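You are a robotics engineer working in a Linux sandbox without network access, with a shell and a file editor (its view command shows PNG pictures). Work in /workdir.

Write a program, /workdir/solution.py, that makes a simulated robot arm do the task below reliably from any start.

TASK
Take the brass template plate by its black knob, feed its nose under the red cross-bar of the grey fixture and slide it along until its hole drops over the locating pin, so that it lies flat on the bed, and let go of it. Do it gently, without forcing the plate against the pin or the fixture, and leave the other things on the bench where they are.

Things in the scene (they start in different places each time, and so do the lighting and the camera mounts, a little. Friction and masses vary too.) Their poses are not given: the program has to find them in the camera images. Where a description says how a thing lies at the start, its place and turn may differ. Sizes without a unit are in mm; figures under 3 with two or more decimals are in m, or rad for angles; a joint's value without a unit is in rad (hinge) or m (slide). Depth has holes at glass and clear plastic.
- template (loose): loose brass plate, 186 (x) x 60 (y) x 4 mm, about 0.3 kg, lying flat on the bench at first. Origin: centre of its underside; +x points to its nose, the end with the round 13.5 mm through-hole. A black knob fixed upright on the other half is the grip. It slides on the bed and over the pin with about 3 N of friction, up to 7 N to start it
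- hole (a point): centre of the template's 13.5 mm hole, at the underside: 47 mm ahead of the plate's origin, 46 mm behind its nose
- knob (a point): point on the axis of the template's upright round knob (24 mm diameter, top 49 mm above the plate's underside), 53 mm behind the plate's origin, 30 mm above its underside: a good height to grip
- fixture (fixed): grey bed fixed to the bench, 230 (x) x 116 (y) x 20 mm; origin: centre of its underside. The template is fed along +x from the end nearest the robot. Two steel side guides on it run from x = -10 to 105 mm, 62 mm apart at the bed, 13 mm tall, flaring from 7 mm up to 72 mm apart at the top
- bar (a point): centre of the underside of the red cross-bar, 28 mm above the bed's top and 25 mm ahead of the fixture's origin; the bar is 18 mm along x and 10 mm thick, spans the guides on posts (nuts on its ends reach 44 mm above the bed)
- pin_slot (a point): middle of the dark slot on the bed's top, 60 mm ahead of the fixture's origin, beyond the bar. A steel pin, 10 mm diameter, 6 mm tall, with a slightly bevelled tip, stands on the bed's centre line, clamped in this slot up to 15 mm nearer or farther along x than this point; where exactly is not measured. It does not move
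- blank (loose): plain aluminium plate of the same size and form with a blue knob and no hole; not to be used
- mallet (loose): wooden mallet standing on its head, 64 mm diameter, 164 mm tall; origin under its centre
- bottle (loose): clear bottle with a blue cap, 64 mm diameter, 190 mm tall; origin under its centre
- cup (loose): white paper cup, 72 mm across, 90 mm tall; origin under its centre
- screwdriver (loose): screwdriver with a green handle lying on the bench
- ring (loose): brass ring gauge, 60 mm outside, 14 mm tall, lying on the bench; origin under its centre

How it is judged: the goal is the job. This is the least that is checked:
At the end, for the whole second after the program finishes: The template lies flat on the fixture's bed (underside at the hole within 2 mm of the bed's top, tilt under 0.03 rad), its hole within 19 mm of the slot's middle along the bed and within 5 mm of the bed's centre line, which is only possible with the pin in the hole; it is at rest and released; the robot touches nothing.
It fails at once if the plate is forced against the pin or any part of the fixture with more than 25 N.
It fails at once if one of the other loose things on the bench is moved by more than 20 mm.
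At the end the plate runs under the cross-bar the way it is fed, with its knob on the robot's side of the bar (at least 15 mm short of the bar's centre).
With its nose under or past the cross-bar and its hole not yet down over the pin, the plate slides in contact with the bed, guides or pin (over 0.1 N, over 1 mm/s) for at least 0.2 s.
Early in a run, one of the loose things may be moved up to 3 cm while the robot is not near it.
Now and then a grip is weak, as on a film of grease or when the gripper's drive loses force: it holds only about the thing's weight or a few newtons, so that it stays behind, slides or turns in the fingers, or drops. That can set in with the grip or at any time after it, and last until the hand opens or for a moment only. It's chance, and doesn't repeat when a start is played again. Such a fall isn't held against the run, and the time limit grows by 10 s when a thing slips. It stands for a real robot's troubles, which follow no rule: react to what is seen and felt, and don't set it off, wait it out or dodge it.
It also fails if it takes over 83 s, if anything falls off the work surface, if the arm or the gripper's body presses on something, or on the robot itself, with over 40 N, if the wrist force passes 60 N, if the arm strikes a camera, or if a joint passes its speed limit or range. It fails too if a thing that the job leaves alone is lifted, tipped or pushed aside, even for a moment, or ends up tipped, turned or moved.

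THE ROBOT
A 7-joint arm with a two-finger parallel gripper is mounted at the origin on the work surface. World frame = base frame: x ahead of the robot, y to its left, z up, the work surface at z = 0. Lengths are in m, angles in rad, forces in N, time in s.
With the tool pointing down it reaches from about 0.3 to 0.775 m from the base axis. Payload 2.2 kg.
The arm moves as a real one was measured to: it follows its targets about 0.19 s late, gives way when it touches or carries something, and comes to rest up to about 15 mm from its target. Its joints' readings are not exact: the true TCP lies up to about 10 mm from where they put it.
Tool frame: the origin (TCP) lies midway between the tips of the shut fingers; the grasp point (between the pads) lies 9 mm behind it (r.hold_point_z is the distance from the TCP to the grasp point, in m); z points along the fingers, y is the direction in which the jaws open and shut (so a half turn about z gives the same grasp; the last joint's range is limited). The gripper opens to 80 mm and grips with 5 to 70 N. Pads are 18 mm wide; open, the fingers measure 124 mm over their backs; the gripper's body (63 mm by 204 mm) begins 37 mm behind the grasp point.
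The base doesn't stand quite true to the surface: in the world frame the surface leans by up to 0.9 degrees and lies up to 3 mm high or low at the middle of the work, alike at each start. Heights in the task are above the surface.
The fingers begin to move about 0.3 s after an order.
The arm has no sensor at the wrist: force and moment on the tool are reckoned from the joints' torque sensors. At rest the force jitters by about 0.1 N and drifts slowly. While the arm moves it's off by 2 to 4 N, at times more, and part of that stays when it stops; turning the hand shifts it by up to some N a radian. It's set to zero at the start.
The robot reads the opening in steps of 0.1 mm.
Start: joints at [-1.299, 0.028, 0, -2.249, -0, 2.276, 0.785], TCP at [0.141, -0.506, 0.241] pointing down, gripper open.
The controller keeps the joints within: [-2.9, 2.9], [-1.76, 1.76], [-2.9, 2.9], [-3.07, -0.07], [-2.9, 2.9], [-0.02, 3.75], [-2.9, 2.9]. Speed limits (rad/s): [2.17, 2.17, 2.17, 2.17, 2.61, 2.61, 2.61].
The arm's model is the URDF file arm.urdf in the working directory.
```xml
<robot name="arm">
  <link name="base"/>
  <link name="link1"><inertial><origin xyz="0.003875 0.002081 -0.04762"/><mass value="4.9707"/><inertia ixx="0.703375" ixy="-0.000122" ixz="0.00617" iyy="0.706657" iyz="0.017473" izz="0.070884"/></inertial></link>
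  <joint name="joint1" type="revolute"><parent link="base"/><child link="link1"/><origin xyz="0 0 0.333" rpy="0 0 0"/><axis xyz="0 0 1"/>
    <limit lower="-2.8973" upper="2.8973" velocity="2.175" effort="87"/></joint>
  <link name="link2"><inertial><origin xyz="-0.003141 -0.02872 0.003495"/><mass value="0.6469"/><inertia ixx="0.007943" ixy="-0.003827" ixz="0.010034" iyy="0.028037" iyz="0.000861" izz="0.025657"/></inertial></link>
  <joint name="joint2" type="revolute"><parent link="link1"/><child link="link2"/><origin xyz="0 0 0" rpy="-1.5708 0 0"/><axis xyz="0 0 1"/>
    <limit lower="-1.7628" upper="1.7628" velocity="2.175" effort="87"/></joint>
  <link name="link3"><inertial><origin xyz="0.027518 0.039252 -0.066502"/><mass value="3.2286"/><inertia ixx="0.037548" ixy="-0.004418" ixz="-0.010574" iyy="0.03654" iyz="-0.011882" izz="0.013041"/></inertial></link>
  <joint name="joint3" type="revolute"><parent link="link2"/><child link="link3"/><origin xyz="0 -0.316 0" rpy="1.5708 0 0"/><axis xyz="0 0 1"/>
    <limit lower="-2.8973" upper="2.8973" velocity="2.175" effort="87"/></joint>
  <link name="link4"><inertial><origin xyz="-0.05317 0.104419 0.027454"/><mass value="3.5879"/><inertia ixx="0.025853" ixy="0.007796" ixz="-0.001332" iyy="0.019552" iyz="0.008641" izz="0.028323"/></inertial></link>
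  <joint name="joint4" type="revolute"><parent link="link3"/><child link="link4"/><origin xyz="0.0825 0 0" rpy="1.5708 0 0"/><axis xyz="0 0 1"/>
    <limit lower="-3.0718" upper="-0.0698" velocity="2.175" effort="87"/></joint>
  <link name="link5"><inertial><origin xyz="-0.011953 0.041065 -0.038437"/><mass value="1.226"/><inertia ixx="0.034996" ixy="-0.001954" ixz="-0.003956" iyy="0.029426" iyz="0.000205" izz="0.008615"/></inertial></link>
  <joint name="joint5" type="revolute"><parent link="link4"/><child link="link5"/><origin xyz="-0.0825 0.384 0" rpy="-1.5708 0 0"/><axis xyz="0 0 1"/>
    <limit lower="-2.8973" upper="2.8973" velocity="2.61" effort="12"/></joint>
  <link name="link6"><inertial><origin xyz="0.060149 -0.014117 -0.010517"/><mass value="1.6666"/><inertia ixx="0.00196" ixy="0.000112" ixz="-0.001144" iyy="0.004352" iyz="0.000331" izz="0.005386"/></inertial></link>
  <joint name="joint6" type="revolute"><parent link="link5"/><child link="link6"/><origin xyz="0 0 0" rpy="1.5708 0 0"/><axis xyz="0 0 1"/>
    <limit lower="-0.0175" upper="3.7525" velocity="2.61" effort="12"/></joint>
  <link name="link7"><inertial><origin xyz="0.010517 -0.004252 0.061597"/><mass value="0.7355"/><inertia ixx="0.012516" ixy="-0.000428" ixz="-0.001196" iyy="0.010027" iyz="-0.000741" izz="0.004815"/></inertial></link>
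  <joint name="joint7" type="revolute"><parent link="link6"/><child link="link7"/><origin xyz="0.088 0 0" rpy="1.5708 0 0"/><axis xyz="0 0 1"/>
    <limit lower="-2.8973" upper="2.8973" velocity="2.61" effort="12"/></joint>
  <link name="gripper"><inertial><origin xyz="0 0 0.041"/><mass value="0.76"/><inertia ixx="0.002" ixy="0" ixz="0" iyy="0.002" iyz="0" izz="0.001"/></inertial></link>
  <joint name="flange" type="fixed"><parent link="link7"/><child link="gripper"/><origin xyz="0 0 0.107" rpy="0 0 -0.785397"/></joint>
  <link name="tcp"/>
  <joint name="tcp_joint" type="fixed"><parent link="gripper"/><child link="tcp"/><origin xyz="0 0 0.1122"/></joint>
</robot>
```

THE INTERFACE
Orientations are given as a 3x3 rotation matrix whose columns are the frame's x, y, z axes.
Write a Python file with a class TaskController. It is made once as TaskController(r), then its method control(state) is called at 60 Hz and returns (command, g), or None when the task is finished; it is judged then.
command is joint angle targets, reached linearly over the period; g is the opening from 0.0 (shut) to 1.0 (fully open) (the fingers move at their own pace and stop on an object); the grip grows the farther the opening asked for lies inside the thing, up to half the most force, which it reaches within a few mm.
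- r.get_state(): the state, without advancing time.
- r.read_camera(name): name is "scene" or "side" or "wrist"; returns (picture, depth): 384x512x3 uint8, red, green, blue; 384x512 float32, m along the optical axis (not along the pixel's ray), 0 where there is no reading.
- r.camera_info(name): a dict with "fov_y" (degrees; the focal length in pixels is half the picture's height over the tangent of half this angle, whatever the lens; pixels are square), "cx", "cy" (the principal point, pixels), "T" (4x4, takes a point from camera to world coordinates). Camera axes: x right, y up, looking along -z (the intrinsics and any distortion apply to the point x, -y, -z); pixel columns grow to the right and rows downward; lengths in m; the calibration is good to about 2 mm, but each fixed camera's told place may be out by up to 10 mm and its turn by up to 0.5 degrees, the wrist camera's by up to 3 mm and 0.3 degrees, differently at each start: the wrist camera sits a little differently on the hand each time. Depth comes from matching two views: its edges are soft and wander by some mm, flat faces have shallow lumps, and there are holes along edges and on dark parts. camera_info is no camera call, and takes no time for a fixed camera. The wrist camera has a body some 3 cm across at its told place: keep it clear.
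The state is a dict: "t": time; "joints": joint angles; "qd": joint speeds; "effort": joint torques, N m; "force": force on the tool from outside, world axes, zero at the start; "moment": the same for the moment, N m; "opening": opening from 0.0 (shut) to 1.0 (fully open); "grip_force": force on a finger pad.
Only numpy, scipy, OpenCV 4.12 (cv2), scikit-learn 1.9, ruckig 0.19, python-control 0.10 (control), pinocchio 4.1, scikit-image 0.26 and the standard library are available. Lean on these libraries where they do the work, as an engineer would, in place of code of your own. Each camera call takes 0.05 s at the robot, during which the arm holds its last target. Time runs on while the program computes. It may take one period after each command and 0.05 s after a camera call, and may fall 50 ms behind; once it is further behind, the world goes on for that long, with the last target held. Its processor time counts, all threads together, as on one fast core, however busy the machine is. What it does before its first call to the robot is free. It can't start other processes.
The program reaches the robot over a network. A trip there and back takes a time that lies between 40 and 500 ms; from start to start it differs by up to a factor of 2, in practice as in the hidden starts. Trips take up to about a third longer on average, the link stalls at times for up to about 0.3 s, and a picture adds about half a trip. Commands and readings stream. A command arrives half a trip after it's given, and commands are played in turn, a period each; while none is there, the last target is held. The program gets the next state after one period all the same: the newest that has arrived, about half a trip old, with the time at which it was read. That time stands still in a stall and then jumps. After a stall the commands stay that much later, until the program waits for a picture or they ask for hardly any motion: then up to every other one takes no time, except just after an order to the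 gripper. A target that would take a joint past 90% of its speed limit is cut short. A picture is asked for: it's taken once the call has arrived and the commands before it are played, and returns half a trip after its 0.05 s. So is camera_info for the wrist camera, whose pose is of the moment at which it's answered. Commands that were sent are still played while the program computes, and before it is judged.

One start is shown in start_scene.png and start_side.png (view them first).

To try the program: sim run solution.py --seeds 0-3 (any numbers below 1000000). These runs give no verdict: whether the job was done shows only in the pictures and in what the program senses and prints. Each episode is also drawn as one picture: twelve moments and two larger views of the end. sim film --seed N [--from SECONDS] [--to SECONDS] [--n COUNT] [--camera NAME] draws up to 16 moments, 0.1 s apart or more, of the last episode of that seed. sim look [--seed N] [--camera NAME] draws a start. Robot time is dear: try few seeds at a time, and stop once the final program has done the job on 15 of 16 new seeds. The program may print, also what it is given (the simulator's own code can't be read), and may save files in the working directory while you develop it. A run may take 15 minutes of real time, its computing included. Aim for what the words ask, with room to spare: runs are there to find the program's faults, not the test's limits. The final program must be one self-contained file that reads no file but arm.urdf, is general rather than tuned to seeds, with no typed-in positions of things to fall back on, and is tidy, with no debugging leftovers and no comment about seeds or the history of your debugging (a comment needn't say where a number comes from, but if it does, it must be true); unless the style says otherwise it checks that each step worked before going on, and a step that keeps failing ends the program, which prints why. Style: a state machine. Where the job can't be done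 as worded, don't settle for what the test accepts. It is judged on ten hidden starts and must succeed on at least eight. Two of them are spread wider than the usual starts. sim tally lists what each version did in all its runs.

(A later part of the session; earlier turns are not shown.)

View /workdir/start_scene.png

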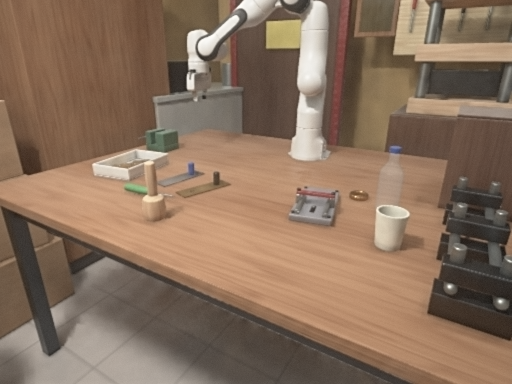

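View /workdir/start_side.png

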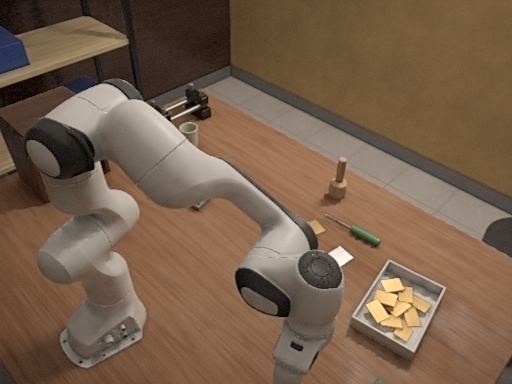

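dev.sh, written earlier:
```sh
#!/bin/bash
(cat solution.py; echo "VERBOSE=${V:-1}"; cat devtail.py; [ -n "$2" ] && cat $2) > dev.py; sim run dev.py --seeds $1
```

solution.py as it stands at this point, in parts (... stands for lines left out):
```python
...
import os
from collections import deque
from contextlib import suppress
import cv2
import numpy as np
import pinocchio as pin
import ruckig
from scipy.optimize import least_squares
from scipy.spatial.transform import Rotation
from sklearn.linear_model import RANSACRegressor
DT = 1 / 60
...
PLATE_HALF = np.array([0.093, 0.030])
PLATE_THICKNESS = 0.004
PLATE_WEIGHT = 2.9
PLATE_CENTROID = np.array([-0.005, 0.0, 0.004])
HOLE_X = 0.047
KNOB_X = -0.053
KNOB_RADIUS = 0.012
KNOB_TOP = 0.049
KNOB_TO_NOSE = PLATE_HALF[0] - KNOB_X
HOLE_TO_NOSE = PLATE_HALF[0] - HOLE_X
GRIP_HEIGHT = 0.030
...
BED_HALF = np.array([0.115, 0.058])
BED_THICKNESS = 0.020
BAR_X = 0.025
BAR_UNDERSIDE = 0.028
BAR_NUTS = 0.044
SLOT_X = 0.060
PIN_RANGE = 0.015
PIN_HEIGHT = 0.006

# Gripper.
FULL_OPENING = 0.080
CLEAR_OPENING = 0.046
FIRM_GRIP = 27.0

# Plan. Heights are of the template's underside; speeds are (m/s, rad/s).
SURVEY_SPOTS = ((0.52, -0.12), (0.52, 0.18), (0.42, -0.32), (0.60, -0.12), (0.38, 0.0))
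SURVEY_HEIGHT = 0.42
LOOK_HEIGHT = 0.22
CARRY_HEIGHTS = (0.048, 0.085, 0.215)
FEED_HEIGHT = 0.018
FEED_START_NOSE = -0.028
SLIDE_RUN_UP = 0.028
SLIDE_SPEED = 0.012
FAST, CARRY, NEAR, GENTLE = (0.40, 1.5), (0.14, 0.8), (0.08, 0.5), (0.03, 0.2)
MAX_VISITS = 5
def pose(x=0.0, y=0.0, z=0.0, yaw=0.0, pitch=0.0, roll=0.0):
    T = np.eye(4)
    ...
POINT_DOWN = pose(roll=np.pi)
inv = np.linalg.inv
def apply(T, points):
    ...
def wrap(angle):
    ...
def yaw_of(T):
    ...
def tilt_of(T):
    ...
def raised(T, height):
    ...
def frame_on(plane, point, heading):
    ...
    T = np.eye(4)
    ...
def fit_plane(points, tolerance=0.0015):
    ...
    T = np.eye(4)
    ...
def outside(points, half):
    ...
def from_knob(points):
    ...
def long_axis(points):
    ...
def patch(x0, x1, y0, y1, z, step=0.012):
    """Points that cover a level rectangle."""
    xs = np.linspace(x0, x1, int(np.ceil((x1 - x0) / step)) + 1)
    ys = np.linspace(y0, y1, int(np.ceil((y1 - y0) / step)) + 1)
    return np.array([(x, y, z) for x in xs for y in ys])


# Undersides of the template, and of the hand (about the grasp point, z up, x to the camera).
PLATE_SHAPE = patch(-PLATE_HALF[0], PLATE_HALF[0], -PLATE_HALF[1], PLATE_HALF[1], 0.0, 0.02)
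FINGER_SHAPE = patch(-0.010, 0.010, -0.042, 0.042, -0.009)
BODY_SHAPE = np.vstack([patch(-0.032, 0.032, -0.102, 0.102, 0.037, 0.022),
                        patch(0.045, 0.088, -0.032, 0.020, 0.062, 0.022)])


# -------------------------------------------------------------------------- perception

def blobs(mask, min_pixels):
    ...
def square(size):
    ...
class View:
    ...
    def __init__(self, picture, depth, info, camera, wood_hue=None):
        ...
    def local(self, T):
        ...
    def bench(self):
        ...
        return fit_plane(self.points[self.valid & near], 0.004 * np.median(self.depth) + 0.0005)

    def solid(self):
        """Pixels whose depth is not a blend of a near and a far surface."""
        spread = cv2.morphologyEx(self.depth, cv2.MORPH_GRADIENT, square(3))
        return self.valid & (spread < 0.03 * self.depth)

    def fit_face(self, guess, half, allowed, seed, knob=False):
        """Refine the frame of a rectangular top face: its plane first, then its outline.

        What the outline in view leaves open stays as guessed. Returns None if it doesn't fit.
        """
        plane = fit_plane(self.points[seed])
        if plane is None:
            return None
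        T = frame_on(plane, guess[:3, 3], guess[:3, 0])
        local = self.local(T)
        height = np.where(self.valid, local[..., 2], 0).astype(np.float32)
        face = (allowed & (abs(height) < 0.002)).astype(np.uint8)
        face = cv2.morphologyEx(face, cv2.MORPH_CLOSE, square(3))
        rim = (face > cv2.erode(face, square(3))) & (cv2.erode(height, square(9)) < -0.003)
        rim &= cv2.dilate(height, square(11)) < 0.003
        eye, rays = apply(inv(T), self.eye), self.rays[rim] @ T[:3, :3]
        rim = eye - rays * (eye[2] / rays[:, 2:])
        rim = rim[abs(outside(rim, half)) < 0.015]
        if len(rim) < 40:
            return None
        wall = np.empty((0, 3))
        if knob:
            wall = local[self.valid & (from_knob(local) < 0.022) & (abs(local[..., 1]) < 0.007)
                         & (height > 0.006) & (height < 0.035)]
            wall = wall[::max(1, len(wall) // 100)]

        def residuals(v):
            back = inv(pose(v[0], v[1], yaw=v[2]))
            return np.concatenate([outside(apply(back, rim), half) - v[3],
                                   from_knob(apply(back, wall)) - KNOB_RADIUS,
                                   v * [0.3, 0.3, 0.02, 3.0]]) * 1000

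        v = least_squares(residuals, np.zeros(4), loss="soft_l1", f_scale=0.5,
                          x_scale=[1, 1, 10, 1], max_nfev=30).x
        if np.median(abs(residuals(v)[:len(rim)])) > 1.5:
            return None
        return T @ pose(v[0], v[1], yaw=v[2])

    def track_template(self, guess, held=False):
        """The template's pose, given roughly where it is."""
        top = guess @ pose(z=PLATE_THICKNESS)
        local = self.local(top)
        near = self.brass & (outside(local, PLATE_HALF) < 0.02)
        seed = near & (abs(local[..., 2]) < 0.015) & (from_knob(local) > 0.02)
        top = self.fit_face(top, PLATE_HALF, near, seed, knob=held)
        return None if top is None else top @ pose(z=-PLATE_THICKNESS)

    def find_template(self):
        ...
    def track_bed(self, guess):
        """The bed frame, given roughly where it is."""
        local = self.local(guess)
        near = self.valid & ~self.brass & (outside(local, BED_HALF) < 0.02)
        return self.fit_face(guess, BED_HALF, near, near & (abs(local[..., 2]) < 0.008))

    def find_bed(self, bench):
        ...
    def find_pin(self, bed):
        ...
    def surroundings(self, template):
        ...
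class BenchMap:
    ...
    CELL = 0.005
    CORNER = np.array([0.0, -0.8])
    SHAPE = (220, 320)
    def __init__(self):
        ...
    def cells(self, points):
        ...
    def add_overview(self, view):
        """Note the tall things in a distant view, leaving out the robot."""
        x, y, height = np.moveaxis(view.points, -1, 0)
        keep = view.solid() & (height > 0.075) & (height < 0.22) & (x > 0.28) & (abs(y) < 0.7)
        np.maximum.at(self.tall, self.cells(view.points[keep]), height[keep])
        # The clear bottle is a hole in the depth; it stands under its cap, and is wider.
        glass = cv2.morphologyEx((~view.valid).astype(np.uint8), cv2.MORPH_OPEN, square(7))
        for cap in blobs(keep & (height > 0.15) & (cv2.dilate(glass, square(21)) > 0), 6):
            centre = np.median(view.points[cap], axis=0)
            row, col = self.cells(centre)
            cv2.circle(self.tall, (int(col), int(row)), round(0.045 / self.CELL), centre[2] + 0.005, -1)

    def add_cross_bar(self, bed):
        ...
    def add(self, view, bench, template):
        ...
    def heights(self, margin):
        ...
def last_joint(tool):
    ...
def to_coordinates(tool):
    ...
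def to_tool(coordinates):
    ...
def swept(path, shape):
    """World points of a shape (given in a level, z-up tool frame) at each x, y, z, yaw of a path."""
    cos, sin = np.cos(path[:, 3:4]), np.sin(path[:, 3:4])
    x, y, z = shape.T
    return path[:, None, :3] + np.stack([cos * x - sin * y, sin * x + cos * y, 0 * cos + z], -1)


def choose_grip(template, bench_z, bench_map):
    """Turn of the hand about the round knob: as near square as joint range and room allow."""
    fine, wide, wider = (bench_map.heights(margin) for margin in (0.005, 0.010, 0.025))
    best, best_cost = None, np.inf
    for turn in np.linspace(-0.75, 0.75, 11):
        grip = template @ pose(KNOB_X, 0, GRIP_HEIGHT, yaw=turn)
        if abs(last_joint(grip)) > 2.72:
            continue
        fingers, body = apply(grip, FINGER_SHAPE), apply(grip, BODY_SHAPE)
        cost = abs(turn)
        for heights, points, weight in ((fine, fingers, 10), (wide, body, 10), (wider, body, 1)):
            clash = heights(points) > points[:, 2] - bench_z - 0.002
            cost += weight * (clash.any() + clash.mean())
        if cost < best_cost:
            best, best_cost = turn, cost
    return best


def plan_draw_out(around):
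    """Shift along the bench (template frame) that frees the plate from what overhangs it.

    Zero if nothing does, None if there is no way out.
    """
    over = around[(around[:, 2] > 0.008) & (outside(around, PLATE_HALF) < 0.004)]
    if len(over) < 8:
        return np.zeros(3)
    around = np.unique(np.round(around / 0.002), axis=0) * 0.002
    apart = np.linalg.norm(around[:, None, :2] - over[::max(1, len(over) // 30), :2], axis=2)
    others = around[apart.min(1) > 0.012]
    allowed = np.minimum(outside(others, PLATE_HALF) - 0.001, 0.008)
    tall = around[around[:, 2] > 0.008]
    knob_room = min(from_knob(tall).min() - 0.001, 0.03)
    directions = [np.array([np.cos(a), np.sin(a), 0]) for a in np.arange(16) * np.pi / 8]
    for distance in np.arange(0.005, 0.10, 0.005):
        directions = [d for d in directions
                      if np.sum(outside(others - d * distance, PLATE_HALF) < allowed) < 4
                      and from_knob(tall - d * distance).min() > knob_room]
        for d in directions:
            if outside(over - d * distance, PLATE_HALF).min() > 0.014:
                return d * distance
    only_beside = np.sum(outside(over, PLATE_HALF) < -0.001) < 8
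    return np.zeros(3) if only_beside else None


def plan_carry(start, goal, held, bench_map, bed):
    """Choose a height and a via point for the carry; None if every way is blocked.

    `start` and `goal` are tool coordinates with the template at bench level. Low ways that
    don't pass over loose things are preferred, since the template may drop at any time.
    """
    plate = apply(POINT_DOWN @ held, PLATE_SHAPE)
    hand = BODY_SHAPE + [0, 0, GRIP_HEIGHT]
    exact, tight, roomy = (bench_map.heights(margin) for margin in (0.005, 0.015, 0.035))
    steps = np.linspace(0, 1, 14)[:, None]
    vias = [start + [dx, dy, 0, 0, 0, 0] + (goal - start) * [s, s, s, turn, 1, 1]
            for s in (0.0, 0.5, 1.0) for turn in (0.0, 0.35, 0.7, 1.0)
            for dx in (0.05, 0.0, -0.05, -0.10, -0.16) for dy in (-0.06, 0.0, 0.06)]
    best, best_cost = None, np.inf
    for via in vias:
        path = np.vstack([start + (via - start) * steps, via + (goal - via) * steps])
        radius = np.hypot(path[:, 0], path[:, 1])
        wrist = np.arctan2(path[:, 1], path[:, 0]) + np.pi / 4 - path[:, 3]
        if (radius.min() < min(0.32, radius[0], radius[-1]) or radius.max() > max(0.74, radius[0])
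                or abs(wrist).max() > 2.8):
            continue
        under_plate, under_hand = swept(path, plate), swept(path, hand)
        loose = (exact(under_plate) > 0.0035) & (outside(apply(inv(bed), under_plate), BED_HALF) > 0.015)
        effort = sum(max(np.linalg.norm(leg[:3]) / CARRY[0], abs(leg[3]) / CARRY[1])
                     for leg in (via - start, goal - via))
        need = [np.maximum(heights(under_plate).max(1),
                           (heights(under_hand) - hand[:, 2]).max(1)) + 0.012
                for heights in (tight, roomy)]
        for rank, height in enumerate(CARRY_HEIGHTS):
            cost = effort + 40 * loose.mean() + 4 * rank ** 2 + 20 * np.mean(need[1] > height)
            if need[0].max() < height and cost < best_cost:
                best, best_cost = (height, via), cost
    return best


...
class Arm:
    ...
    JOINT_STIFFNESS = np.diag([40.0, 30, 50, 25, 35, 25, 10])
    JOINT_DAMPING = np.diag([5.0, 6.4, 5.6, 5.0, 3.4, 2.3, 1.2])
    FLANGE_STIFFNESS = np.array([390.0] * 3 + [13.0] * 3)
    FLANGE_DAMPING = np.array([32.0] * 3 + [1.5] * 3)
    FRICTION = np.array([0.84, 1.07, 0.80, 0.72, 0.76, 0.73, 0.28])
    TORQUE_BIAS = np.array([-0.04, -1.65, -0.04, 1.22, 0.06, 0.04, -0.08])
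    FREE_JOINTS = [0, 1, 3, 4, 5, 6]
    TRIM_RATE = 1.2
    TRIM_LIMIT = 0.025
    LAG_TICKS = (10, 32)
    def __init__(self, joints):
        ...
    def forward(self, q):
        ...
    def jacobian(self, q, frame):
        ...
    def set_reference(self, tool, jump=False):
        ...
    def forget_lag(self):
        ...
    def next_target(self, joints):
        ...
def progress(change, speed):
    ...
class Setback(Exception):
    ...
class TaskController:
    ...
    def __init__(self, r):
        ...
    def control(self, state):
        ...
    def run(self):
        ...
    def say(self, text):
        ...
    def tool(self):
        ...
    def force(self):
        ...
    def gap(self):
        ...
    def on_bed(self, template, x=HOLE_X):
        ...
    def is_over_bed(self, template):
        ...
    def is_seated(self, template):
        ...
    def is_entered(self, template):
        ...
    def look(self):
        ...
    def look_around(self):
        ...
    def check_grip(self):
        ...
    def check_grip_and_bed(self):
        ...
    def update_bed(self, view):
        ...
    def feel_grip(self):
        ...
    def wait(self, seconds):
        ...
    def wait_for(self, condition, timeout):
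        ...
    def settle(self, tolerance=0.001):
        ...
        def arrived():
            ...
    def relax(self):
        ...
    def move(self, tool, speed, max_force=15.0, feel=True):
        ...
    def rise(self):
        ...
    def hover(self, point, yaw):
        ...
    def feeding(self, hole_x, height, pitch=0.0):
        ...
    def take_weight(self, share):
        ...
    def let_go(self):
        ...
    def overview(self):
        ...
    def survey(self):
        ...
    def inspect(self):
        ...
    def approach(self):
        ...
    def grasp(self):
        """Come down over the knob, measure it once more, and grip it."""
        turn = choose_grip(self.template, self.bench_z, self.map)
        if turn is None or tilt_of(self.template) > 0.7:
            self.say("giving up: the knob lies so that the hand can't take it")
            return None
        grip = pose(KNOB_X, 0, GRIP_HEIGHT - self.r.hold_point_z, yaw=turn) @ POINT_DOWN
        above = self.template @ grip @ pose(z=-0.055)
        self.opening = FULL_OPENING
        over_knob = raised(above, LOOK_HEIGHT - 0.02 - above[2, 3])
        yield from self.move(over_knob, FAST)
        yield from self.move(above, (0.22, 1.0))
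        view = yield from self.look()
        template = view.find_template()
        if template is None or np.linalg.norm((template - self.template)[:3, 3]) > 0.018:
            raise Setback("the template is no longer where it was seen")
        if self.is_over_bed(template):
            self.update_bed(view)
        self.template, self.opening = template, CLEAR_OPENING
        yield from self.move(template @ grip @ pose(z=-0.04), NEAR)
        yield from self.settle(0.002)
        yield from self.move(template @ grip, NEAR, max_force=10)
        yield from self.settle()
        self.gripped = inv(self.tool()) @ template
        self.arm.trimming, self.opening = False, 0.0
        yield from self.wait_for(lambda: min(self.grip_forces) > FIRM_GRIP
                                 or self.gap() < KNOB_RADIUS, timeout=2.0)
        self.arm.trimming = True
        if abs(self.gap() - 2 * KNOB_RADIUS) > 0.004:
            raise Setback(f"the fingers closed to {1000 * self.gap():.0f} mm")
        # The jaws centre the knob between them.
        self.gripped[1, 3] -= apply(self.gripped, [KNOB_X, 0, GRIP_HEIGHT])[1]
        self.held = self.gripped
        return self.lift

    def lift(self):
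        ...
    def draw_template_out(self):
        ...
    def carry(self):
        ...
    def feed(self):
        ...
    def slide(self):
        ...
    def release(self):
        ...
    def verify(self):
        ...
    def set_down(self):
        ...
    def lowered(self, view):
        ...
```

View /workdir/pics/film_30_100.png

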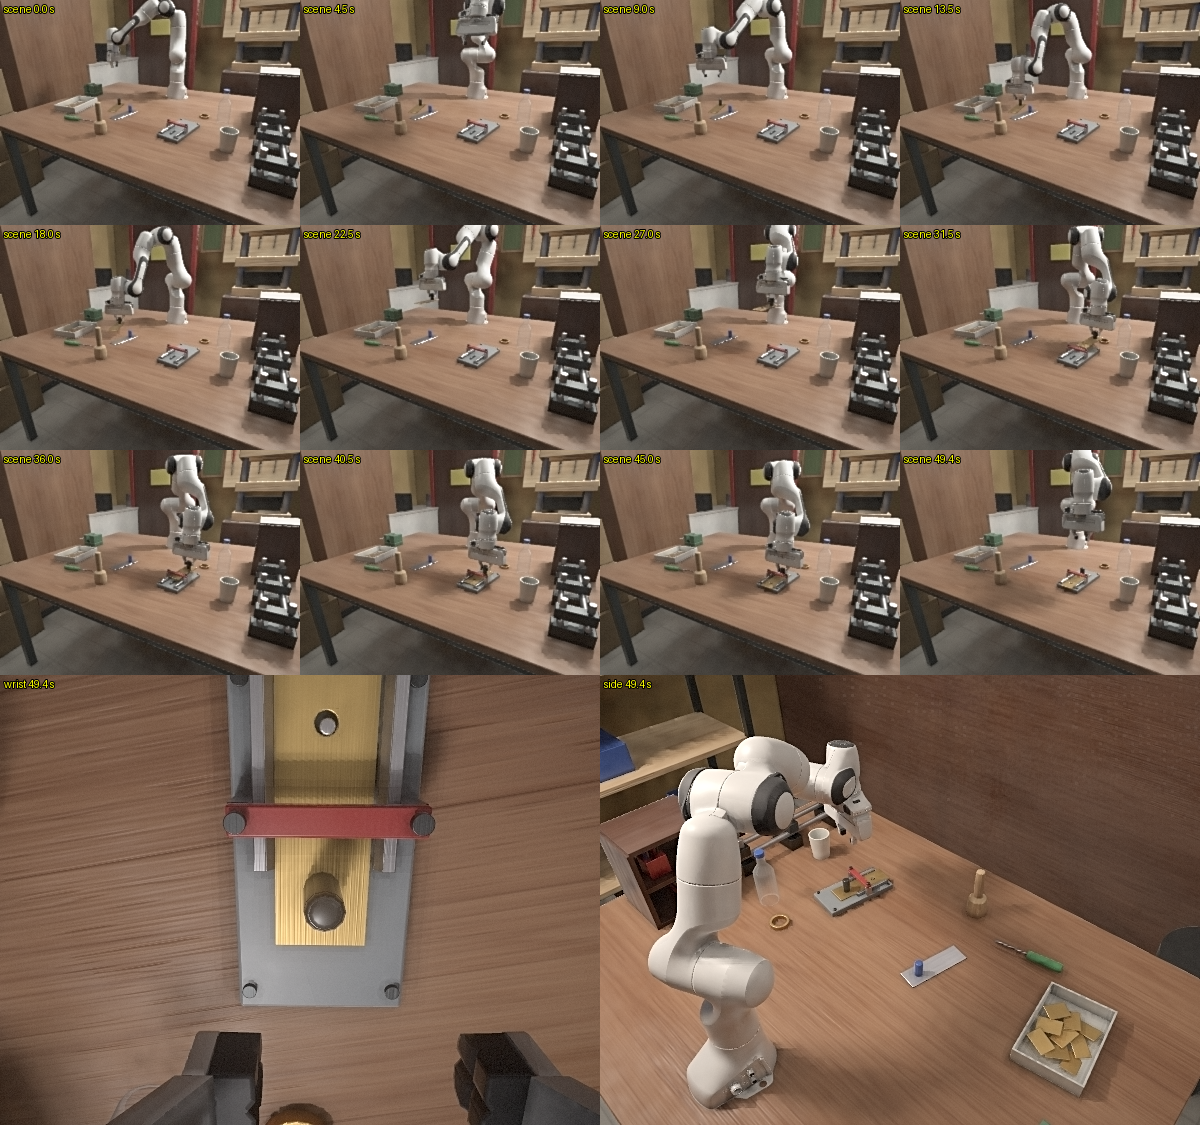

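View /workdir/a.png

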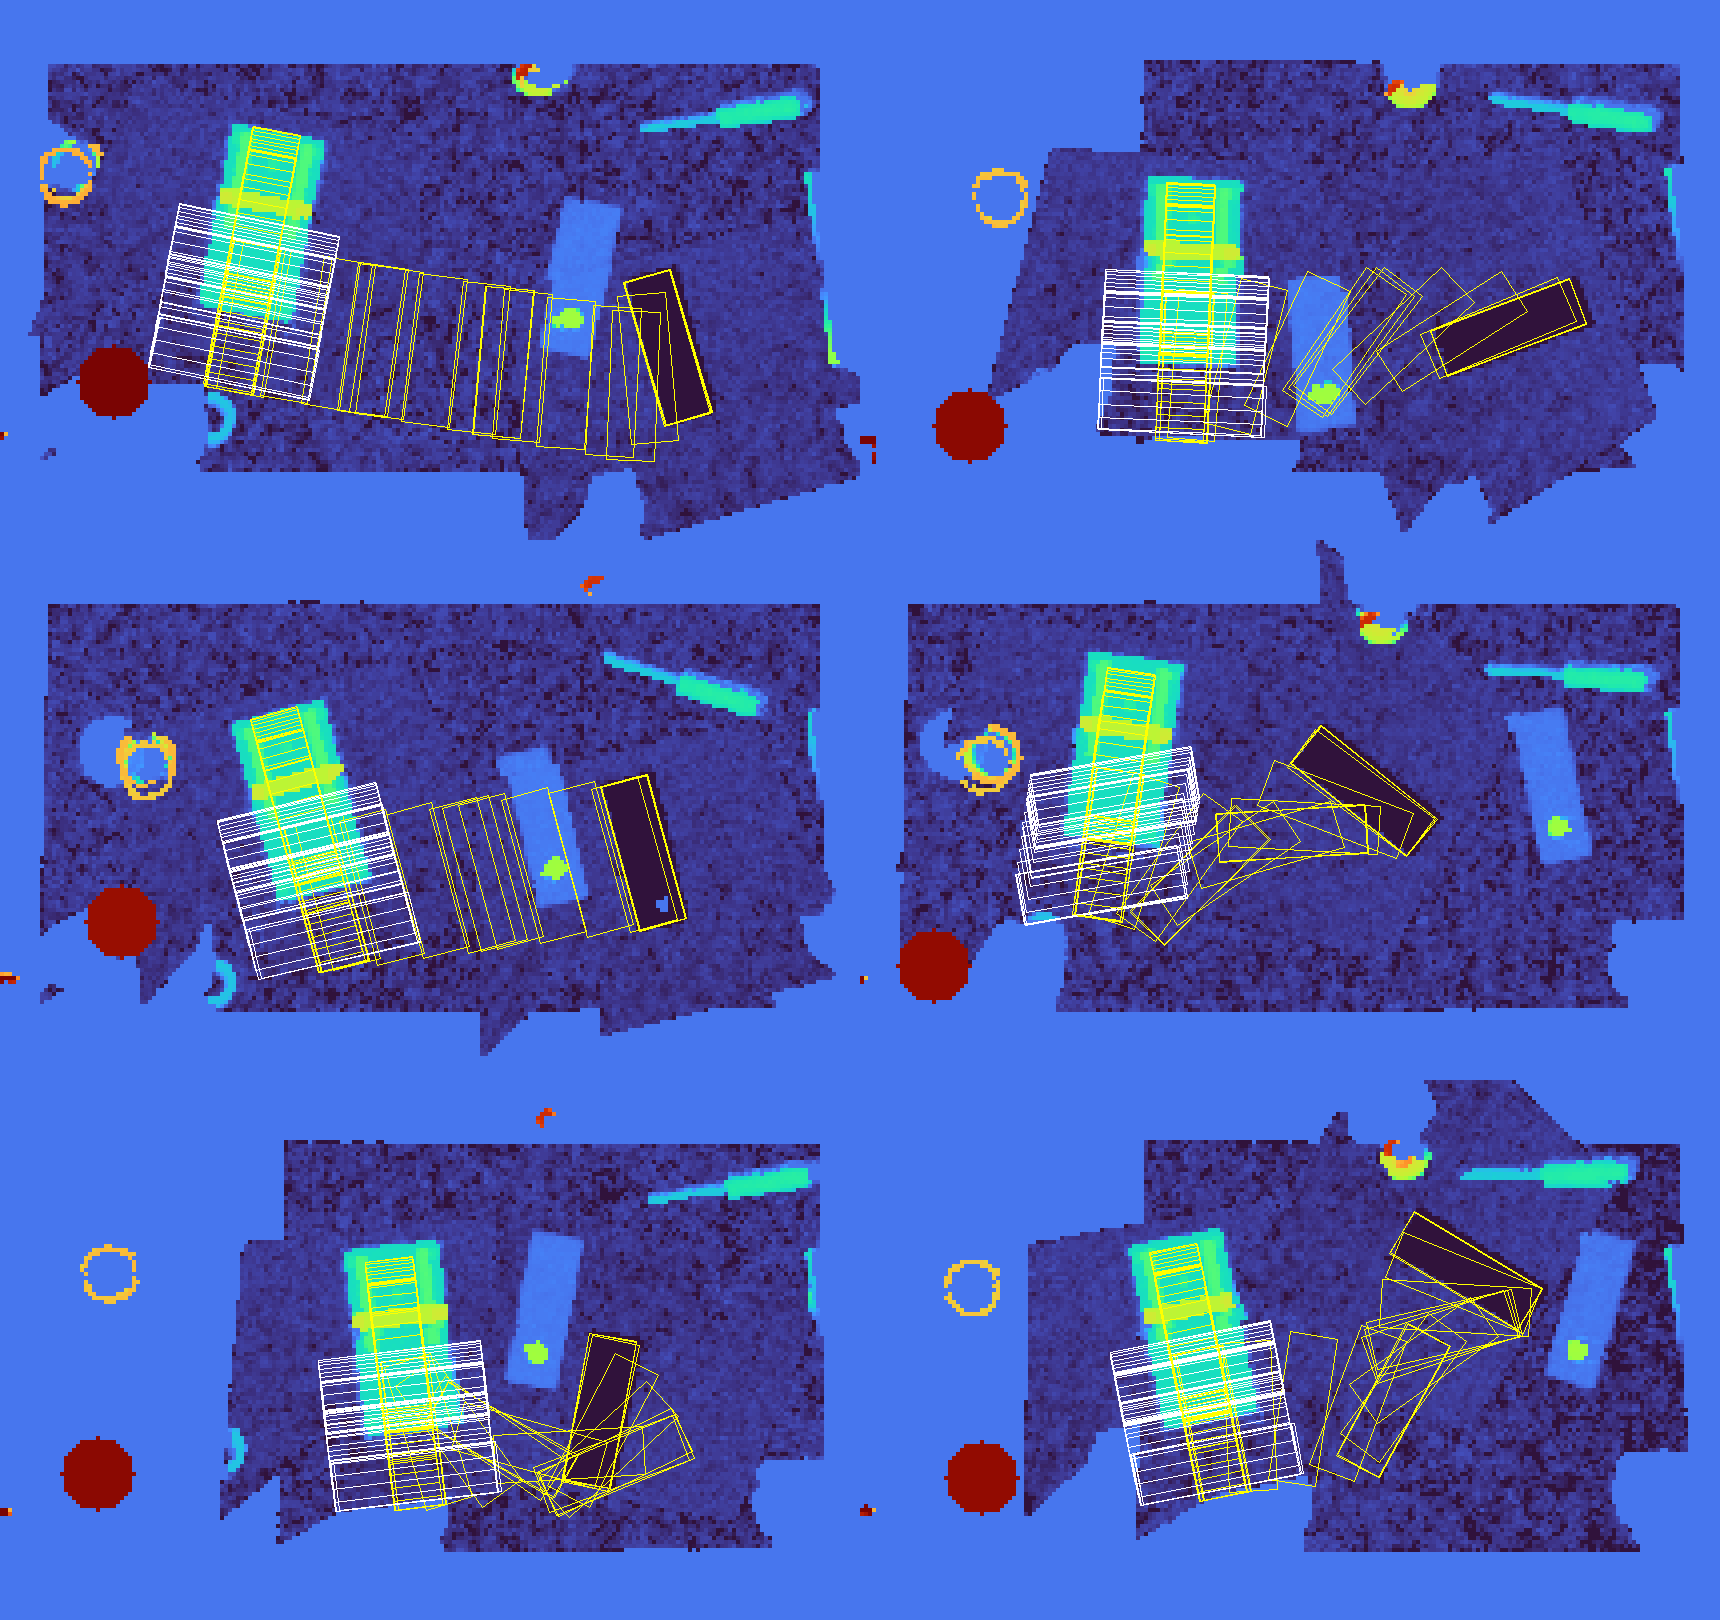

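```bash
cd /workdir; python - <<'EOF'
s=open('solution.py').read()
def rep(a,b):
    global s
    assert s.count(a)==1,(s.count(a),a); s=s.replace(a,b)
rep("patch(0.045, 0.088, -0.032, 0.020, 0.062, 0.022)","patch(0.045, 0.088, -0.008, 0.034, 0.062, 0.022)")
rep('''            centre = np.median(view.points[cap], axis=0)
''','''            front = np.median(view.points[cap], axis=0)
            centre = front + CAP_RADIUS * (front - view.eye) / np.linalg.norm(front - view.eye)
''')
rep("round(0.045 / self.CELL), centre[2] + 0.005, -1)","round(BOTTLE_RADIUS / self.CELL) + 1,\n                       BOTTLE_HEIGHT, -1)")
rep("# Gripper.\n","# Bottle.\nBOTTLE_RADIUS = 0.032\nBOTTLE_HEIGHT = 0.190\nCAP_RADIUS = 0.012\n\n# Gripper.\n")
a=s.index("def choose_grip("); b=s.index("def plan_draw_out")
s=s[:a]+'''def choose_grip(template, bench_z, bed, bench_map):
    """Turn of the hand about the round knob: as near square as joint range and room allow.

    The hand needs room where it takes the template, and all along the feed.
    """
    fine = bench_map.heights(0.005)
    zones = [(bench_map.heights(margin), weight)
             for margin, weight in ((0.005, 10), (0.015, 3), (0.025, 1), (0.04, 0.4))]
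    feed = [bed @ pose(x, 0, GRIP_HEIGHT + PIN_HEIGHT) for x in np.linspace(
        FEED_START_NOSE - KNOB_TO_NOSE, SLOT_X + PIN_RANGE - HOLE_X + KNOB_X, 5)]

    def clash(heights, points, floor):
        hit = heights(points) > points[:, 2] - floor - 0.002
        return hit.any() + hit.mean()

    best, best_cost = None, np.inf
    for turn in np.linspace(-0.75, 0.75, 11):
        grip = template @ pose(KNOB_X, 0, GRIP_HEIGHT, yaw=turn)
        if abs(last_joint(grip)) > 2.72:
            continue
        taking = apply(grip, BODY_SHAPE)
        feeding = np.vstack([apply(knob @ pose(yaw=turn), BODY_SHAPE) for knob in feed])
        cost = abs(turn) + 10 * clash(fine, apply(grip, FINGER_SHAPE), bench_z)
        for heights, weight in zones:
            cost += weight * (clash(heights, taking, bench_z)
                              + clash(heights, feeding, bed[2, 3] - BED_THICKNESS))
        if cost < best_cost:
            best, best_cost = turn, cost
    return best


'''+s[b:]
rep("choose_grip(self.template, self.bench_z, self.map)","choose_grip(self.template, self.bench_z, self.bed, self.map)")
a=s.index("        need = [np.maximum("); b=s.index("    return best\n\n\n# ------------------------------------------------------------------------------")
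s=s[:a]+'''        bare, safe, easy = (np.maximum(heights(under_plate).max(1),
                                       (heights(under_hand) - hand[:, 2]).max(1)) + 0.012
                            for heights in (exact, tight, roomy))
        # At its two ends the way can't be chosen, so a smaller margin has to do there.
        from_end = np.minimum(*(np.linalg.norm(under_plate - under_plate[end], axis=2).max(1)
                                for end in (0, -1)))
        needed = np.where(from_end < 0.02, bare, safe).max()
        for rank, height in enumerate(CARRY_HEIGHTS):
            cost = effort + 40 * loose.mean() + 4 * rank ** 2 + 20 * np.mean(easy > height)
            if needed < height and cost < best_cost:
                best, best_cost = (height, via), cost
'''+s[b:]
rep('''        loose = (exact(under_plate) > 0.0035) & (outside(apply(inv(bed), under_plate), BED_HALF) > 0.015)
''','''        off_bed = outside(apply(inv(bed), under_plate), BED_HALF) > 0.015
        loose = off_bed & (exact(under_plate) > 0.0035)
''')
open('solution.py','w').write(s)
EOF
(cat inj.py; cat <<'EOF'
class D(dict):
    def __missing__(s,k): return None
PLANS=D({57615:('carry',3.6,27,.5),44862:('slide',3.6,23.9,99),41396:('carry',7.3,27,.5)})
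_cg2=choose_grip
def choose_grip(*a):
    t=_cg2(*a)
    return .75 if int(PICS[0][0].sum())%100000==23164 else t
EOF
) > i2.py; V=1 ./dev.sh 100,102-105 i2.py | grep -v "slip \[" ; ls -l --time-style=full-iso data/sv* | sort -k7
```

```text
seed 100: ran (46.76 s, 0.71 s of it while the program computed)
  peaks (forces smoothed over 0.04 s; joint_speed as a share of its limit): {'wrist_N': 4.11, 'joint_speed': 0.51}
  printed:
    [  0.1 s] overview
    [  0.4 s] survey
    [  4.9 s] inspect
    [  6.8 s] approach
    [  9.3 s] grasp
       turn -0.45 [ 442.9 -264.4    6.8  -22.8    4.7  271. ]
    [ 15.8 s] lift
    [ 17.3 s] carry
       carry [ 390.4 -273.6   28.1 -175.3] [ 426.6  280.6   23.9 -654.6] (0.085, array([ 340.4, -213.6,   28.1, -510.8]))
    [ 28.6 s] feed
            bed d [-7.2  4.   3.7 13.1  6.2  4.6] hole [-66.8  -3.7  19.  -13.8  -5.1  -4.8] pin 73.4
            bed d [ 2.1 -0.6 -1.2 -3.6 -1.2  2.1] hole [ 8.6  0.3 19.   3.9  0.7 -3.3] pin 73.4
            bed d [ 0.4 -0.4 -0.6 -1.9 -1.2 -2. ] hole [44.3  0.7 18.5  2.1  2.1  3.5] pin 73.4
    [ 35.3 s] slide
            bed d [ 0.  -0.1 -0.8 -1.3 -0.3 -0.2] hole [74.8  1.  -0.   2.5 -0.  -1.7] pin 73.4
    [ 41.7 s] release
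    [ 42.4 s] verify
    [ 45.2 s] done: the hole is 1.4 mm along and 0.1 mm across from the pin, -0.2 mm above the bed; tilt 0.003 rad
    log 71241
seed 102: ran (68.6 s, 1.01 s of it while the program computed)
  peaks (forces smoothed over 0.04 s; joint_speed as a share of its limit): {'wrist_N': 4.9, 'joint_speed': 0.37}
  printed:
    [  0.1 s] overview
    [  0.3 s] survey
    [  2.8 s] inspect
    [  4.9 s] approach
    [  7.1 s] grasp
       turn 0.0 [  467.   -242.9     2.9    -9.6   -21.7 -1218.4]
    [ 13.5 s] lift
    [ 15.0 s] lift failed: the template slipped by 2 mm, tilting 0.10 rad and turning -0.00 rad
    [ 15.0 s] set_down
    [ 17.3 s] approach
    [ 20.0 s] grasp
       turn 0.0 [  464.5  -239.1     3.1    -9.9   -21.1 -1222.1]
    [ 26.1 s] lift
    [ 27.6 s] carry
       carry [  446.3  -184.2    24.4 -1219. ] [364.8 170.   21.  -44.4] (0.085, array([  446.3,  -184.2,    24.4, -1219. ]))
    INJECT ('carry', 3.6, 27, 0.5) 31.4833
    [ 32.6 s] carry failed: the knob is not between the fingers
    [ 32.6 s] set_down
    [ 33.9 s] approach
    [ 36.2 s] grasp
       turn 0.0 [ 454.6  -33.1   32.4  -55.   272.6 -662.7]
    [ 41.8 s] lift
    [ 43.2 s] carry
       carry [ 416.2   -5.9   26.2 -665.9] [364.5 170.1  20.9 -49.9] (0.085, array([414.5, 230.1,  20.9, -49.9]))
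    [ 51.1 s] feed
            bed d [-5.2  4.9  5.  14.1 -1.6  3.8] hole [-68.3  -4.2  18.1 -14.4   2.   -2.8] pin 65.2
            bed d [ 1.9 -1.2 -1.5 -3.6  3.6 -0.6] hole [ 0.2  1.1 19.3  4.4 -4.  -0.2] pin 65.2
            bed d [-0.  -0.6 -0.6 -1.8 -1.  -1.6] hole [36.3  0.8 18.5  1.1  0.7  1. ] pin 65.2
    [ 57.5 s] slide
            bed d [ 0.  -0.2 -0.7 -1.7 -0.8  0.7] hole [66.4  0.8 -0.1  1.5  0.1  0.6] pin 65.2
    [ 63.9 s] release
    [ 64.6 s] verify
    [ 66.9 s] done: the hole is 1.3 mm along and 1.5 mm across from the pin, -0.2 mm above the bed; tilt 0.001 rad
    log 57615
seed 103: ran (46.01 s, 0.82 s of it while the program computed)
  peaks (forces smoothed over 0.04 s; joint_speed as a share of its limit): {'wrist_N': 3.91, 'joint_speed': 0.41}
  printed:
    [  0.1 s] overview
    [  0.4 s] survey
    [  4.9 s] inspect
    [  6.7 s] approach
    [  9.0 s] grasp
       turn 0.0 [ 485.3 -232.6    6.2  -20.1    3.3  228.3]
    [ 15.2 s] lift
    [ 16.6 s] carry
       carry [ 432.8 -240.7   27.6  233.2] [380.9 156.4  25.2 229.3] (0.085, array([380.9, 156.4,  25.2, 229.3]))
    [ 24.6 s] feed
            bed d [-4.4  5.   4.1 10.2 -6.8  6.1] hole [-69.2  -5.3  19.2  -9.9   8.6  -7.6] pin 69.7
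            bed d [ 1.4 -0.7 -1.9 -2.3  5.8 -1.1] hole [ 5.7  0.3 19.6  1.2 -6.3  1. ] pin 69.7
            bed d [-0.  -0.3 -0.6 -1.3 -0.2 -0.6] hole [41.3  0.1 18.4  1.3 -0.  -0.1] pin 69.7
    [ 31.3 s] slide
    INJECT ('slide', 3.6, 23.9, 99) 34.9333
    [ 38.4 s] slide failed: the template slipped by 13 mm, tilting 0.04 rad and turning 0.02 rad
    [ 38.4 s] set_down
    [ 40.3 s] approach
    [ 43.0 s] verify
    [ 44.5 s] done: the hole is 1.8 mm along and 0.9 mm across from the pin, -0.1 mm above the bed; tilt 0.002 rad
    log 44862
seed 104: ran (57.15 s, 1.02 s of it while the program computed)
  peaks (forces smoothed over 0.04 s; joint_speed as a share of its limit): {'wrist_N': 4.26, 'joint_speed': 0.55}
  printed:
    [  0.1 s] overview
    [  0.3 s] survey
    [  4.7 s] inspect
    [  6.5 s] approach
    [  8.9 s] grasp
       turn 0.75 [  563.2   -60.5     6.2    13.6    -9.4 -2241.5]
    [ 15.3 s] lift
    [ 16.7 s] carry
       carry [  593.3   -15.1    27.6 -1488.6] [442.6 272.   24.1 607.2] (0.048, array([417.9, 188.5,  25.8, -21.5]))
    INJECT ('carry', 7.3, 27, 0.5) 24.0417
    [ 24.4 s] feed
    [ 24.8 s] feed failed: the template slipped by 34 mm, tilting 0.15 rad and turning 0.12 rad
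    [ 24.8 s] set_down
    [ 26.2 s] approach
    [ 29.0 s] grasp
       turn 0.75 [ 498.6  258.3   26.5  -30.6 -224.3  -26.5]
    [ 34.8 s] lift
    [ 36.2 s] carry
       carry [435.5 264.   27.8 739.5] [434.6 277.8  29.  613.1] (0.048, array([435.5, 264. ,  27.8, 739.5]))
    [ 39.1 s] feed
            bed d [  4.6  -3.1   2.4  -6.4 -17.4   2.8] hole [-78.3   3.   22.1   6.3  18.7  -3.5] pin 55.3
            bed d [-0.1  0.3 -2.7 -4.1 12.  -5. ] hole [ -7.6  -0.5  20.5   3.4 -12.6   4.1] pin 55.3
            bed d [ 0.7 -0.6 -0.7 -2.1 -0.9 -0.8] hole [26.1  0.6 18.7  2.2  0.1  0.8] pin 55.3
    [ 45.5 s] slide
            bed d [-0.4 -0.1 -0.8 -2.7  0.  -0.3] hole [57.5  0.  -0.1  3.8 -1.1 -0.8] pin 55.3
    [ 51.8 s] release
    [ 52.6 s] verify
    [ 55.5 s] done: the hole is 1.4 mm along and 1.3 mm across from the pin, -0.1 mm above the bed; tilt 0.005 rad
    log 41396
seed 105: ran (42.02 s, 0.54 s of it while the program computed)
  peaks (forces smoothed over 0.04 s; joint_speed as a share of its limit): {'wrist_N': 4.63, 'joint_speed': 0.74}
  printed:
    [  0.1 s] overview
    [  0.5 s] survey
    [  3.2 s] inspect
    [  5.3 s] approach
    [  7.3 s] grasp
       turn 0.0 [ 586.5 -147.6    5.8  -16.8   10.8  980.6]
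    [ 13.8 s] lift
    [ 15.4 s] carry
       carry [ 555.2 -185.8   27.2 1734.2] [408.4 120.3  23.5 793.6] (0.048, array([ 431.8,  -92.7,   25.4, 1075.8]))
    [ 23.3 s] feed
            bed d [ -2.2   3.2   6.2  15.7 -24.4  -5.5] hole [-71.3  -3.6  18.7 -15.5  25.3   6.4] pin 56.0
            bed d [-0.   3.6 -3.4 -7.6 24.7  7.9] hole [ -7.1  -3.8  20.9   6.3 -24.4  -7.4] pin 56.0
            bed d [ 0.9 -0.7 -0.8 -0.7 -0.   2.9] hole [26.7  0.3 18.6  1.7 -0.4 -4.6] pin 56.0
    [ 30.1 s] slide
            bed d [-0.1  0.  -0.8 -2.6  0.9  0.5] hole [58.2 -0.  -0.1  2.3 -0.8 -0.3] pin 56.0
    [ 36.7 s] release
    [ 37.4 s] verify
    [ 40.5 s] done: the hole is 1.6 mm along and 0.2 mm across from the pin, -0.1 mm above the bed; tilt 0.004 rad
    log 23164
seed 100 drawn, picture: /workdir/pics/film_35_100.png
seed 102 drawn, picture: /workdir/pics/film_35_102.png
seed 103 drawn, picture: /workdir/pics/film_35_103.png
seed 104 drawn, picture: /workdir/pics/film_35_104.png
seed 105 drawn, picture: /workdir/pics/film_35_105.png
5 run
-rw-r--r-- 1 agent agent 5731175 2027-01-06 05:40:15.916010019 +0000 data/sv_40722.pkl
-rw-r--r-- 1 agent agent 5731175 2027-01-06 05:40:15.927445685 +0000 data/sv_45116.pkl
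-rw-r--r-- 1 agent agent 5731175 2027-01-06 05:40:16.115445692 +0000 data/sv_42883.pkl
-rw-r--r-- 1 agent agent 5731175 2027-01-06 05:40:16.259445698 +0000 data/sv_70586.pkl
-rw-r--r-- 1 agent agent 5731175 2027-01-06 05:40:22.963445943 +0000 data/sv_97682.pkl
-rw-r--r-- 1 agent agent 5731175 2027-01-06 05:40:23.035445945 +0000 data/sv_85268.pkl
-rw-r--r-- 1 agent agent 5731175 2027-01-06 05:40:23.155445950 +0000 data/sv_12246.pkl
-rw-r--r-- 1 agent agent 5731175 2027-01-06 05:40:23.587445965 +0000 data/sv_35993.pkl
```

```bash
cd /workdir; python - <<'EOF'
s=open('solution.py').read()
def rep(a,b):
    global s
    assert s.count(a)==1,(s.count(a),a); s=s.replace(a,b)
rep('''    def fit_face(self, guess, half, allowed, seed, knob=False):
        """Refine the frame of a rectangular top face: its plane first, then its outline.

        What the outline in view leaves open stays as guessed. Returns None if it doesn't fit.
        """
        plane = fit_plane(self.points[seed])
        if plane is None:
''','''    def fit_face(self, guess, half, allowed, plane, knob=False):
        """Refine the frame of a rectangular top face that lies in `plane`, by its outline.

        What the outline in view leaves open stays as guessed. Returns None if it doesn't fit.
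        """
        if plane is None:
''')
rep("self.fit_face(top, PLATE_HALF, near, seed, knob=held)","self.fit_face(top, PLATE_HALF, near, fit_plane(self.points[seed]), knob=held)")
rep('''        return self.fit_face(guess, BED_HALF, near, near & (abs(local[..., 2]) < 0.008))
''','''        seed = near & (abs(local[..., 2]) < 0.010) & (outside(local, BED_HALF) < 0)
        plane = fit_plane(self.points[seed])
        if plane is not None and local[seed][:, :2].std(0).min() < 0.012:
            plane[:3, :3] = guess[:3, :3]  # too narrow a strip to tell the tilt by
        return self.fit_face(guess, BED_HALF, near, plane)
''')
open('solution.py','w').write(s)
EOF
cat > i3.py <<'EOF'
_B3=TaskController
class TaskController(_B3):
    def verify(s):
        n=yield from super().verify()
        if n is None:
            yield from s.move(to_tool([.52,-.12,SURVEY_HEIGHT,0,-.3,0]),FAST); yield from s.look()
        return n
EOF
./dev.sh 9-12 i3.py | grep -v "slip \["
```

```text
seed 9: ran (49.43 s, 0.76 s of it while the program computed)
  peaks (forces smoothed over 0.04 s; joint_speed as a share of its limit): {'wrist_N': 3.52, 'joint_speed': 0.57}
  printed:
    [  0.1 s] overview
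    [  0.3 s] survey
    [  2.8 s] inspect
    [  4.9 s] approach
    [  7.7 s] grasp
       turn -0.45 [  599.3  -226.4     5.9    21.9   -10.  -2729.2]
    [ 17.3 s] lift
    [ 17.3 s] drawing the template out by 30 mm
    [ 20.8 s] carry
       carry [ 621.1 -211.4   27.2 3107.8] [ 421.3   80.2   24.4 -244.4] (0.048, array([ 461.1, -271.4,   27.2, 1934.5]))
    [ 29.9 s] feed
            bed d [-5.6  5.2  4.2  9.1  1.6  8.3] hole [-68.7  -4.6  18.9  -9.4   0.3  -6.7] pin 65.2
            bed d [ 1.2 -0.6 -1.4 -2.6 -1.1  0.1] hole [ 1.4  0.5 19.1  2.2  0.3 -0. ] pin 65.2
            bed d [ 0.  -0.4 -0.7 -0.9 -0.3 -1.5] hole [36.6  0.3 18.5  2.1  0.   0.9] pin 65.2
    [ 36.3 s] slide
            bed d [-0.   0.2 -0.7 -0.3  0.6  0.3] hole [66.7 -0.2 -0.1 -0.8 -0.2 -1.4] pin 65.2
    [ 42.6 s] release
    [ 43.3 s] verify
    [ 46.0 s] done: the hole is 2.3 mm along and -0.6 mm across from the pin, -0.2 mm above the bed; tilt 0.001 rad
    log 84284
seed 10: ran (37.52 s, 0.9 s of it while the program computed)
  peaks (forces smoothed over 0.04 s; joint_speed as a share of its limit): {'wrist_N': 4.39, 'joint_speed': 0.49}
  printed:
    [  0.1 s] overview
    [  0.3 s] survey
    [  3.0 s] inspect
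    [  4.8 s] approach
    [  6.8 s] grasp
       turn 0.0 [ 454.3 -216.3    5.4   -6.6  -18.4 -940.2]
    [ 12.8 s] lift
    [ 14.3 s] carry
       carry [ 421.8 -169.    26.7 -937.2] [ 457.3   18.6   23.2 -122.1] (0.048, array([ 457.3,   18.6,   23.2, -122.1]))
    [ 18.4 s] feed
            bed d [-5.   5.4  3.8 -0.   0.   8.1] hole [-69.1  -5.7  19.3  -0.2   2.   -8.8] pin 59.5
            bed d [ 1.6 -1.2 -1.5  8.7  0.9 -2.7] hole [-4.6  1.2 19.2 -9.2 -1.4  1.9] pin 59.5
            bed d [ 0.4 -0.5 -0.7 -1.4 -0.3  0.1] hole [30.5  0.5 18.5  0.5 -0.8  1. ] pin 59.5
    [ 24.8 s] slide
            bed d [ 0.  -0.  -0.7 -1.4 -0.2  0.5] hole [60.8  0.4 -0.   1.5 -0.7  2.1] pin 59.5
    [ 31.0 s] release
    [ 31.7 s] verify
    [ 34.2 s] done: the hole is 1.6 mm along and 0.5 mm across from the pin, -0.2 mm above the bed; tilt 0.002 rad
    log 99381
seed 11: ran (39.3 s, 0.69 s of it while the program computed)
  peaks (forces smoothed over 0.04 s; joint_speed as a share of its limit): {'wrist_N': 3.67, 'joint_speed': 0.46}
  printed:
    [  0.1 s] overview
    [  0.3 s] survey
    [  2.8 s] inspect
    [  4.7 s] approach
    [  6.8 s] grasp
       turn -0.30000000000000004 [  489.5   -91.6     5.7     2.7   -15.2 -1664.7]
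    [ 13.1 s] lift
    [ 14.5 s] carry
       carry [  494.1   -33.8    27.  -1962. ] [ 375.7  119.3   24.5 -500.4] (0.048, array([  334.1,   -33.8,    27. , -1450.4]))
    [ 20.5 s] feed
            bed d [-6.8  6.6  2.8 14.4  6.7  6.4] hole [-67.3  -6.6  19.9 -14.3  -5.8  -7.5] pin 48.5
            bed d [ 1.5 -0.9 -0.6 -3.5 -2.8 -0.4] hole [-15.4   0.4  18.3   2.7   2.6   0.6] pin 48.5
            bed d [ 0.4 -0.5 -0.5 -1.6 -0.5 -0.3] hole [19.6  0.3 18.3  2.8  0.6 -0.3] pin 48.5
    [ 26.5 s] slide
            bed d [ 0.  -0.2 -0.7 -1.1 -0.9 -1.5] hole [50.1  0.7 -0.   0.8 -1.2 -1.3] pin 48.5
    [ 32.7 s] release
    [ 33.4 s] verify
    [ 36.0 s] done: the hole is 1.3 mm along and 0.9 mm across from the pin, -0.2 mm above the bed; tilt 0.003 rad
    log 13423
seed 12: ran (43.43 s, 0.75 s of it while the program computed)
  peaks (forces smoothed over 0.04 s; joint_speed as a share of its limit): {'wrist_N': 4.25, 'joint_speed': 0.39}
  printed:
    [  0.1 s] overview
    [  0.4 s] survey
    [  3.1 s] inspect
    [  5.2 s] approach
    [  7.5 s] grasp
       turn 0.0 [ 476.3 -284.4    7.3  -18.7   -8.2 -399.9]
    [ 14.1 s] lift
    [ 15.6 s] carry
       carry [ 427.1 -260.2   28.6 -395.3] [ 414.9  126.5   25.4 -124.2] (0.048, array([ 321. , -126.9,   27. , -395.3]))
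    [ 23.8 s] feed
            bed d [-5.6  5.6  4.5 -0.  -0.  10.9] hole [-68.5  -5.4  18.6  -0.6   1.3  -9.7] pin 55.0
            bed d [ 1.3 -1.6 -1.6  9.9  2.8 -5.6] hole [-9.   1.7 19.3 -9.8 -2.9  4.1] pin 55.0
            bed d [ 0.4 -0.6 -0.6 -1.9 -0.7 -0.1] hole [26.   0.8 18.5  1.2  0.6  1.2] pin 55.0
    [ 30.3 s] slide
            bed d [ 0.  -0.3 -0.6 -1.4 -1.7  0.2] hole [56.   0.8 -0.   0.8 -0.7  0.3] pin 55.0
    [ 36.7 s] release
    [ 37.4 s] verify
    [ 40.0 s] done: the hole is 1.2 mm along and 0.5 mm across from the pin, -0.2 mm above the bed; tilt 0.004 rad
    log 34516
seed 9 drawn, picture: /workdir/pics/film_39_9.png
seed 10 drawn, picture: /workdir/pics/film_39_10.png
seed 11 drawn, picture: /workdir/pics/film_39_11.png
seed 12 drawn, picture: /workdir/pics/film_39_12.png
4 run
```

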